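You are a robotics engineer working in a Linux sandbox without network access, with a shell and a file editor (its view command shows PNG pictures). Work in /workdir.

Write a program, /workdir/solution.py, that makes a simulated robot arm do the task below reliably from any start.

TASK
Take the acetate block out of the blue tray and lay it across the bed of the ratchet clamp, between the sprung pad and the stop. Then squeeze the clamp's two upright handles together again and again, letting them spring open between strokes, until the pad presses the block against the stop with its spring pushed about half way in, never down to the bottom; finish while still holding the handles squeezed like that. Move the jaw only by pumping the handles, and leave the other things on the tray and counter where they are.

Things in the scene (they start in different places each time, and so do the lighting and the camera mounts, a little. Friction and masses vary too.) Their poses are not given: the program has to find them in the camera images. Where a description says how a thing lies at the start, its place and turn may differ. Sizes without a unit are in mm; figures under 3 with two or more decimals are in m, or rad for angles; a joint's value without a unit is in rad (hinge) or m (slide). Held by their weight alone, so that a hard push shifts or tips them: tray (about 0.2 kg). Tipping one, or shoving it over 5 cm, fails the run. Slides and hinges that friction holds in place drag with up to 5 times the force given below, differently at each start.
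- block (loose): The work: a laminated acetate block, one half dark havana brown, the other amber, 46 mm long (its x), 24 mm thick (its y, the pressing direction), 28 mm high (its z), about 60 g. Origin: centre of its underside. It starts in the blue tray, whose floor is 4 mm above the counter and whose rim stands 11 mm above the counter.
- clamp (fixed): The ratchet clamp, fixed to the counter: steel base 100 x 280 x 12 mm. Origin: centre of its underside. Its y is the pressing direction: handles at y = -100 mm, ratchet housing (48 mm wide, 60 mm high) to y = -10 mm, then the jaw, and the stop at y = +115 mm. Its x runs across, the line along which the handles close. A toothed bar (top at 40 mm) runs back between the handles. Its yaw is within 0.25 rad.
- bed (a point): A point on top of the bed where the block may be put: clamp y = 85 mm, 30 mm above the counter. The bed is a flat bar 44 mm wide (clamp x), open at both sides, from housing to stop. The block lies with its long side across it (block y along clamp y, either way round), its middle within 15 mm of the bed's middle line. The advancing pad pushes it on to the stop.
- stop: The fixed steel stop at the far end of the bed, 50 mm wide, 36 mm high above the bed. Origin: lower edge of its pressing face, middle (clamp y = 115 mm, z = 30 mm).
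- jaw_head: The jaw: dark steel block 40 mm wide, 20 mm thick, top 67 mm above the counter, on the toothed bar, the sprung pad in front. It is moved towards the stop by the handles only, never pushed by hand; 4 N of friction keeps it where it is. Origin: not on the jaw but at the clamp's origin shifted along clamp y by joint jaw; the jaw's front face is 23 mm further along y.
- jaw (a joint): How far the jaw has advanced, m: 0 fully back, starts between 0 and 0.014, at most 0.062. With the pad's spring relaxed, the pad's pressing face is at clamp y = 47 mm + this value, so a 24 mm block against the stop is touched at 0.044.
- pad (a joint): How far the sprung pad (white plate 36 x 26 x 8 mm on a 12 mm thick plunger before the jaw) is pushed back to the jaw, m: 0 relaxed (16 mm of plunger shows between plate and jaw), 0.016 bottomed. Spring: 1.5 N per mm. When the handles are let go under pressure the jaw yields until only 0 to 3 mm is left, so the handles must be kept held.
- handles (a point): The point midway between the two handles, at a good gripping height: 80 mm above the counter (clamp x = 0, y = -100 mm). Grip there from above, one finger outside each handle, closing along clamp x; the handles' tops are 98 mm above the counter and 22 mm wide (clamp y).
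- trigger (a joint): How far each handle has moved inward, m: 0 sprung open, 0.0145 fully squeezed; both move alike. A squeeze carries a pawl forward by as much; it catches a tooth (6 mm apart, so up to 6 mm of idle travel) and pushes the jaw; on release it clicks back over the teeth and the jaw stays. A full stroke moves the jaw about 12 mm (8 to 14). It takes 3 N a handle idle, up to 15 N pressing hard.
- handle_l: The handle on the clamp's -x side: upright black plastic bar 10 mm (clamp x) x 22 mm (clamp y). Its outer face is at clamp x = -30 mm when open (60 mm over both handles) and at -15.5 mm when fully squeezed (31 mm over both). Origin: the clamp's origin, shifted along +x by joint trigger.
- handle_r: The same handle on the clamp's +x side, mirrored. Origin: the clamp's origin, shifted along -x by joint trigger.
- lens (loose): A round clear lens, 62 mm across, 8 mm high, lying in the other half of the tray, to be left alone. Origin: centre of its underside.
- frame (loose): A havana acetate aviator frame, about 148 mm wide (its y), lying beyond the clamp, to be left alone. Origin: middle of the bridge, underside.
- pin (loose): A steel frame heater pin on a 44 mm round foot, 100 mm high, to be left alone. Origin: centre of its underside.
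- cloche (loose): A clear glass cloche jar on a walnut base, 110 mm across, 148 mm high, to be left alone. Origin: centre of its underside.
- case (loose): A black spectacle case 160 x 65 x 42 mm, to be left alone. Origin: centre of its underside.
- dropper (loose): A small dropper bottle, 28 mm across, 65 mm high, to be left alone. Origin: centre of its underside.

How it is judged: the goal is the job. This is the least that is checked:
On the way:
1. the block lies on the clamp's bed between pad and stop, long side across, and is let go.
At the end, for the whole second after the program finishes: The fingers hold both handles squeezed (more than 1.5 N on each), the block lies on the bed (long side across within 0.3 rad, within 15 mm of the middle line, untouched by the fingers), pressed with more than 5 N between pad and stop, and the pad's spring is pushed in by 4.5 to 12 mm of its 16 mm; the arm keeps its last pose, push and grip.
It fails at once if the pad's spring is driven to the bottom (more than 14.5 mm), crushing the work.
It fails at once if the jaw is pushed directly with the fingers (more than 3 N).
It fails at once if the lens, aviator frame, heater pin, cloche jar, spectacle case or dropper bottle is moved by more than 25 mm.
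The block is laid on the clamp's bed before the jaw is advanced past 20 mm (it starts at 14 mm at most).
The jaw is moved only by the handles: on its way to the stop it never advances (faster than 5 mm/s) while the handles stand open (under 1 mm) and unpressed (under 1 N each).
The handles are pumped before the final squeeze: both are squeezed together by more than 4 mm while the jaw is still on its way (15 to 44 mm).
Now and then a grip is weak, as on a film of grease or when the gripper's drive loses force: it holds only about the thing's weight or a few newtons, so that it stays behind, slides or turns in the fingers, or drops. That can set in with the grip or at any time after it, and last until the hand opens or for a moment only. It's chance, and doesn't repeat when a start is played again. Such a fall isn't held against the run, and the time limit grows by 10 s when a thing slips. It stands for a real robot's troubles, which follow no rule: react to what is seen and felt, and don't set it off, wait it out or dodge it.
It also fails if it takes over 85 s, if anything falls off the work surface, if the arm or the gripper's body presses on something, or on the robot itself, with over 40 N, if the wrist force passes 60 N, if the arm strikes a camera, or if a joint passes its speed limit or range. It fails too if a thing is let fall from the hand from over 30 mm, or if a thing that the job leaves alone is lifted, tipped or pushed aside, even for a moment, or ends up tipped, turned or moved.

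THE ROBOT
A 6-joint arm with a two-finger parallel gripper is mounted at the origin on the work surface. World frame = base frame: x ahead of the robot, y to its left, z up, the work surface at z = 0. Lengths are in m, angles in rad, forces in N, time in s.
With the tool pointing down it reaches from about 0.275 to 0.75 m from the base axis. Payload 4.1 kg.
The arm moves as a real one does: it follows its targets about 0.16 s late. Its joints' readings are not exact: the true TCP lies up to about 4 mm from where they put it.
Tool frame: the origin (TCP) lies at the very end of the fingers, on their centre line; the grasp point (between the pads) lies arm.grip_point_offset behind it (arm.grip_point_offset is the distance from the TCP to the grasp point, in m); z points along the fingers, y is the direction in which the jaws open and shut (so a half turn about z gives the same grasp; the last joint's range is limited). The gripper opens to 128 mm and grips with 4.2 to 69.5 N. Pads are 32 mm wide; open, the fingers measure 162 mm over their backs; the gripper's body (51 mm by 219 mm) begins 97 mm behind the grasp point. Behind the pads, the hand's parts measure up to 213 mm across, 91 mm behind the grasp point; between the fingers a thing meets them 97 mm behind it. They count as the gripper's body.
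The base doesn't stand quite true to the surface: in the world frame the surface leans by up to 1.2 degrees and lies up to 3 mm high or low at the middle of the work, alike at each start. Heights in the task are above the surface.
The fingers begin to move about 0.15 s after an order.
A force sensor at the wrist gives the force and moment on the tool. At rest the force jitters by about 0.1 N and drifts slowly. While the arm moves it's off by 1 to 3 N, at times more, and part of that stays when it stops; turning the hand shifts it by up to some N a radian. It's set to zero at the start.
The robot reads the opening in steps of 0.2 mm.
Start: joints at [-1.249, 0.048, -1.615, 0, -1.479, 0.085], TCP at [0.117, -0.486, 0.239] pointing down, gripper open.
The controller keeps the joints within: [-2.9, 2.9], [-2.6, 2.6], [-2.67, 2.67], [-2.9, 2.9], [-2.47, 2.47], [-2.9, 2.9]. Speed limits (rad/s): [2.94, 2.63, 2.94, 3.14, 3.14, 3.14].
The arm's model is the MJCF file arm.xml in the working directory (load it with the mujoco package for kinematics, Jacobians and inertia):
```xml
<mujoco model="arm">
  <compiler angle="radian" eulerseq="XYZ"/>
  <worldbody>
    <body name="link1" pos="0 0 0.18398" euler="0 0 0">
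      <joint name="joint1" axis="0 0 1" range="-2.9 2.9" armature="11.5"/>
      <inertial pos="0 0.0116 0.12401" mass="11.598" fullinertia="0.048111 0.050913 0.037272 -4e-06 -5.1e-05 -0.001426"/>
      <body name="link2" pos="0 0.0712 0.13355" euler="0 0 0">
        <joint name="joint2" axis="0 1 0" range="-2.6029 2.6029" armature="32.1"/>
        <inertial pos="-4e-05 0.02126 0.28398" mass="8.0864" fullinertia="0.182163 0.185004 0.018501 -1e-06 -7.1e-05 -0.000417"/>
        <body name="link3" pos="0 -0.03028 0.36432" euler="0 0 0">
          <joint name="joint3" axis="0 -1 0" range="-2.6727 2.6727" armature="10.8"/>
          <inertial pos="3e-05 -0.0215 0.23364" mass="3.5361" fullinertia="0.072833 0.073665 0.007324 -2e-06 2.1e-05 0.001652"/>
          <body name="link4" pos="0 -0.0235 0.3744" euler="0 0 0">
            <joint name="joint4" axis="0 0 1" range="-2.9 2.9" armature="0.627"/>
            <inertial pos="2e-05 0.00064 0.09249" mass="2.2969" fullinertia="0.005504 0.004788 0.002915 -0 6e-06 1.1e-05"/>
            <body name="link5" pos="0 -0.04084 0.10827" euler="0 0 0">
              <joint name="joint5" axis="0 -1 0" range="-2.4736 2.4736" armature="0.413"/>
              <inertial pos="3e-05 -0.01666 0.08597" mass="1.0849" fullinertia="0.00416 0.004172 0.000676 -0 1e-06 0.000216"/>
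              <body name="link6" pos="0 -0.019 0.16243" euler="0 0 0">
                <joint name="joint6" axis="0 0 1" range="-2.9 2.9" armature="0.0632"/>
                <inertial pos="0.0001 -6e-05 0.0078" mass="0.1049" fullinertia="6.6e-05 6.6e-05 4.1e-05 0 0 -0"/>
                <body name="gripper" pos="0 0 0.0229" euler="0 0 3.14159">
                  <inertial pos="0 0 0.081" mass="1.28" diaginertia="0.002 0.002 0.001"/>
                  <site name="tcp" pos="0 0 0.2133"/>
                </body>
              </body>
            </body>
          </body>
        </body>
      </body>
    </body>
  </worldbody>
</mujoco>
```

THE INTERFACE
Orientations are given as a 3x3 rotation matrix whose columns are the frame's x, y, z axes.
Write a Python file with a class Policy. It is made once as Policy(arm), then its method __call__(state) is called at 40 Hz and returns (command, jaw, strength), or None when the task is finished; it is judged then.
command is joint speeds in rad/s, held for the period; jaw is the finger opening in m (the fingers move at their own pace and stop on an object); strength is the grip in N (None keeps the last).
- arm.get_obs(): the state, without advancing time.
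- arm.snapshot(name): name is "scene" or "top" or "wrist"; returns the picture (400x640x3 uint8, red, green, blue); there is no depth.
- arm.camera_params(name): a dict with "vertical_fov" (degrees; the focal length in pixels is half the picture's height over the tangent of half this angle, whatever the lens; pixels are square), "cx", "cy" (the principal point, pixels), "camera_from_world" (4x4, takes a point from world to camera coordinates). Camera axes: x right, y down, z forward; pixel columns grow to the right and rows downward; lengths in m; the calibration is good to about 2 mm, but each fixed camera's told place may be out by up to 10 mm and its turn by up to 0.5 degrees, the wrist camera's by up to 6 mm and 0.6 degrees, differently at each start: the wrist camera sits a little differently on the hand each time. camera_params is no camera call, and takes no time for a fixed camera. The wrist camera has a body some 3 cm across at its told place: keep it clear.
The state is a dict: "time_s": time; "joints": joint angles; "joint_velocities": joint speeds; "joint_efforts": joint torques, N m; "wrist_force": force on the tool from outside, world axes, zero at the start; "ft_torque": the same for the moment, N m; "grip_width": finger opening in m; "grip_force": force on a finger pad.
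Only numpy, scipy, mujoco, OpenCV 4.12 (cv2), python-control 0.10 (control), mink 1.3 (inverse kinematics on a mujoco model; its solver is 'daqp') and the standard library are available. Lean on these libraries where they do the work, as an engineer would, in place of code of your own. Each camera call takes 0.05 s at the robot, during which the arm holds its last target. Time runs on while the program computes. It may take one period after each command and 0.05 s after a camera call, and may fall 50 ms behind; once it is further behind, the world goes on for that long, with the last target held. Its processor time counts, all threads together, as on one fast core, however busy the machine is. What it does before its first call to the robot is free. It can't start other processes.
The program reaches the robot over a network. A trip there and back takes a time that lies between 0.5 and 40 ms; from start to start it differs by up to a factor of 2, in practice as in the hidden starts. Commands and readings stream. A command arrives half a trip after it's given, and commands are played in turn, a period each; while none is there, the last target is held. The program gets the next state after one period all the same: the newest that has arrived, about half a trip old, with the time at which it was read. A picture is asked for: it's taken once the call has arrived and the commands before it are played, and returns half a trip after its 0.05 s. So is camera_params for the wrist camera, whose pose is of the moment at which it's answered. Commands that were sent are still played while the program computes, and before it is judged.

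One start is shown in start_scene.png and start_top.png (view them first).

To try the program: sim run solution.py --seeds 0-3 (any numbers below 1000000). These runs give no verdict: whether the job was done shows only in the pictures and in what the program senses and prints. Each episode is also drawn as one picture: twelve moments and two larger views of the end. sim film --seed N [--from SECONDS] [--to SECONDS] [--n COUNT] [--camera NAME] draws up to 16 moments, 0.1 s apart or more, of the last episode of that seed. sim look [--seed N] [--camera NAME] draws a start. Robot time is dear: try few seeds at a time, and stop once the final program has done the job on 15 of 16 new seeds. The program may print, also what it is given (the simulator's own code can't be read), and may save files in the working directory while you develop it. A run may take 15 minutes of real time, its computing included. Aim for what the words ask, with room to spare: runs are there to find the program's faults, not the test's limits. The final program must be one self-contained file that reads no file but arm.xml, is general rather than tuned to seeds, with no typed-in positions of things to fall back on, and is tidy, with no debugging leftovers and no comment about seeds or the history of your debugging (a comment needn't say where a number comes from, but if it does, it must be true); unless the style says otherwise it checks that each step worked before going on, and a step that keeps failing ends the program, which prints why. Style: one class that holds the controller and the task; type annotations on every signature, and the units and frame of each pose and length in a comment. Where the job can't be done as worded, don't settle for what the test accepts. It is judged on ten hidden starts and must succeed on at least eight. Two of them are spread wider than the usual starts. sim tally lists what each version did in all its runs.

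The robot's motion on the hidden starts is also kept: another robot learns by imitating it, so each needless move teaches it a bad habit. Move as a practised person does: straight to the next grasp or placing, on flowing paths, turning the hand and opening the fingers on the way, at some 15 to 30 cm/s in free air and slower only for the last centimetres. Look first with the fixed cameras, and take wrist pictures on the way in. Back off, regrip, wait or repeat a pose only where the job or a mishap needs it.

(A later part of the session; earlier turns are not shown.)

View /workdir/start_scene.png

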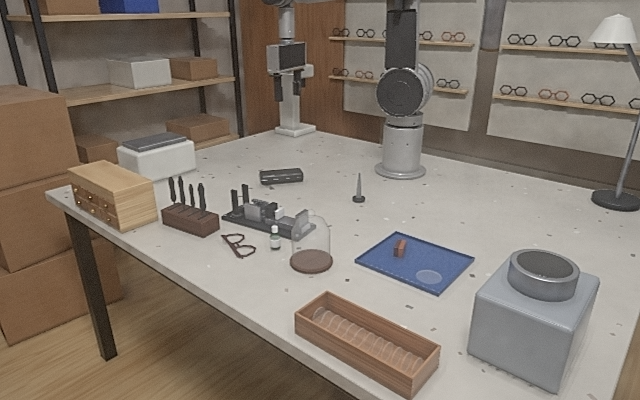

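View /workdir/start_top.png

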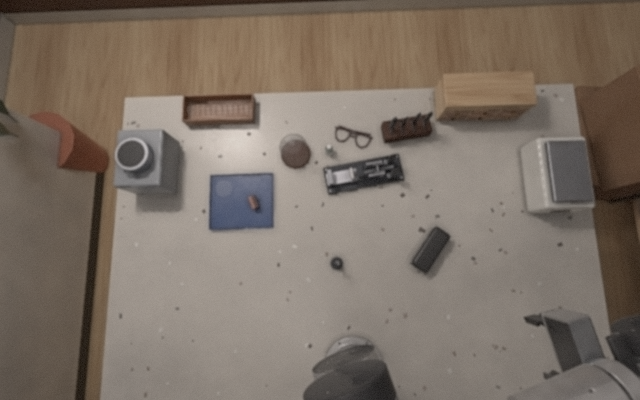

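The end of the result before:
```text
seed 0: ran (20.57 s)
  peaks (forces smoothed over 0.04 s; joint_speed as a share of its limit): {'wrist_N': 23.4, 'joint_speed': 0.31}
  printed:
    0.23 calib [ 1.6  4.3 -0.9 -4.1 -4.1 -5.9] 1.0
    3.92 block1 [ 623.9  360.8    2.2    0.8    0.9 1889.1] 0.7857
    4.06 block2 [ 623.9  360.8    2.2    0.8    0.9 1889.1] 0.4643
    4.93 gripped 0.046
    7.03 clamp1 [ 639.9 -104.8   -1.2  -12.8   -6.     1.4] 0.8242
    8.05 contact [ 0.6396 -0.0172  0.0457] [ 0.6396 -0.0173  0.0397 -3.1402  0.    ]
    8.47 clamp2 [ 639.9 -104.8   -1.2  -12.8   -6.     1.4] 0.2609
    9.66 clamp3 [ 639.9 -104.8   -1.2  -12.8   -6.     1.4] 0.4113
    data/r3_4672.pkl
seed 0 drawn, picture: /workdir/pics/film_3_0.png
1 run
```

View /workdir/pics/film_3_0.png

```bash
cd /workdir; python -c "import matplotlib" ; cat > dev/plot.py <<'E'
import pickle,sys,cv2,numpy as np
def plot(series,t,W=1800,H=230):
    rows=[]
    for name,ys in series:
        im=np.full((H,W,3),255,np.uint8); ys=np.atleast_2d(np.array(ys,float)); lo,hi=ys.min(),ys.max()+1e-9
        X=lambda t_:(t_-t[0])/(t[-1]-t[0])*(W-60)+55
        for s in range(int(t[0])+1,int(t[-1])+1): cv2.line(im,(int(X(s)),0),(int(X(s)),H),(225,)*3); cv2.putText(im,str(s),(int(X(s)),H-3),0,.4,(0,0,0))
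        for v in np.linspace(lo,hi,6):
            y=int(H-15-(v-lo)/(hi-lo)*(H-30)); cv2.line(im,(50,y),(W,y),(225,)*3); cv2.putText(im,f'{v:.1f}',(0,y+4),0,.4,(0,0,0))
        for y,c in zip(ys,[(0,0,220),(0,150,0),(220,0,0),(0,0,0)]): cv2.polylines(im,[np.c_[X(t),H-15-(y-lo)/(hi-lo)*(H-30)].astype(np.int32)],False,c,1,cv2.LINE_AA)
        cv2.putText(im,name,(60,14),0,.5,(0,0,0)); rows.append(im)
    return np.vstack(rows)
if __name__=='__main__':
    L,V,N=pickle.load(open(sys.argv[1],'rb')); t0=float(sys.argv[2]) if len(sys.argv)>2 else 0
    L=[l for l in L if l['time_s']>=t0]; g=lambda k:np.array([l[k] for l in L]); t=g('time_s')
    sp=np.r_[0,np.linalg.norm(np.diff(g('tcp'),axis=0),axis=1)/np.maximum(np.diff(t),1e-3)]
    cv2.imwrite('m1.png',plot([('width,cmd',[g('grip_width')*1e3,g('jaw')*1e3]),('grip force',g('grip_force')),('wrist',g('wrist_force').T),('z',[g('tcp')[:,2]*1e3,g('pose')[:,2]*1e3]),('x',[g('tcp')[:,0]*1e3,g('pose')[:,0]*1e3]),('speed',sp*1e3),('cpu',g('cpu')*1e3)],t))
    im=[np.where(v[1][2][...,None]>0,v[1][0],v[1][0]//2+np.uint8([60,0,60]))[...,::-1] for v in V][:12]; im+=[im[0]*0]*(-len(im)%3)
    cv2.imwrite('m2.png',np.vstack([np.hstack(im[i:i+3]) for i in range(0,len(im),3)]))
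E
python dev/plot.py data/r3_*.pkl
```

View /workdir/m1.png

View /workdir/m2.png

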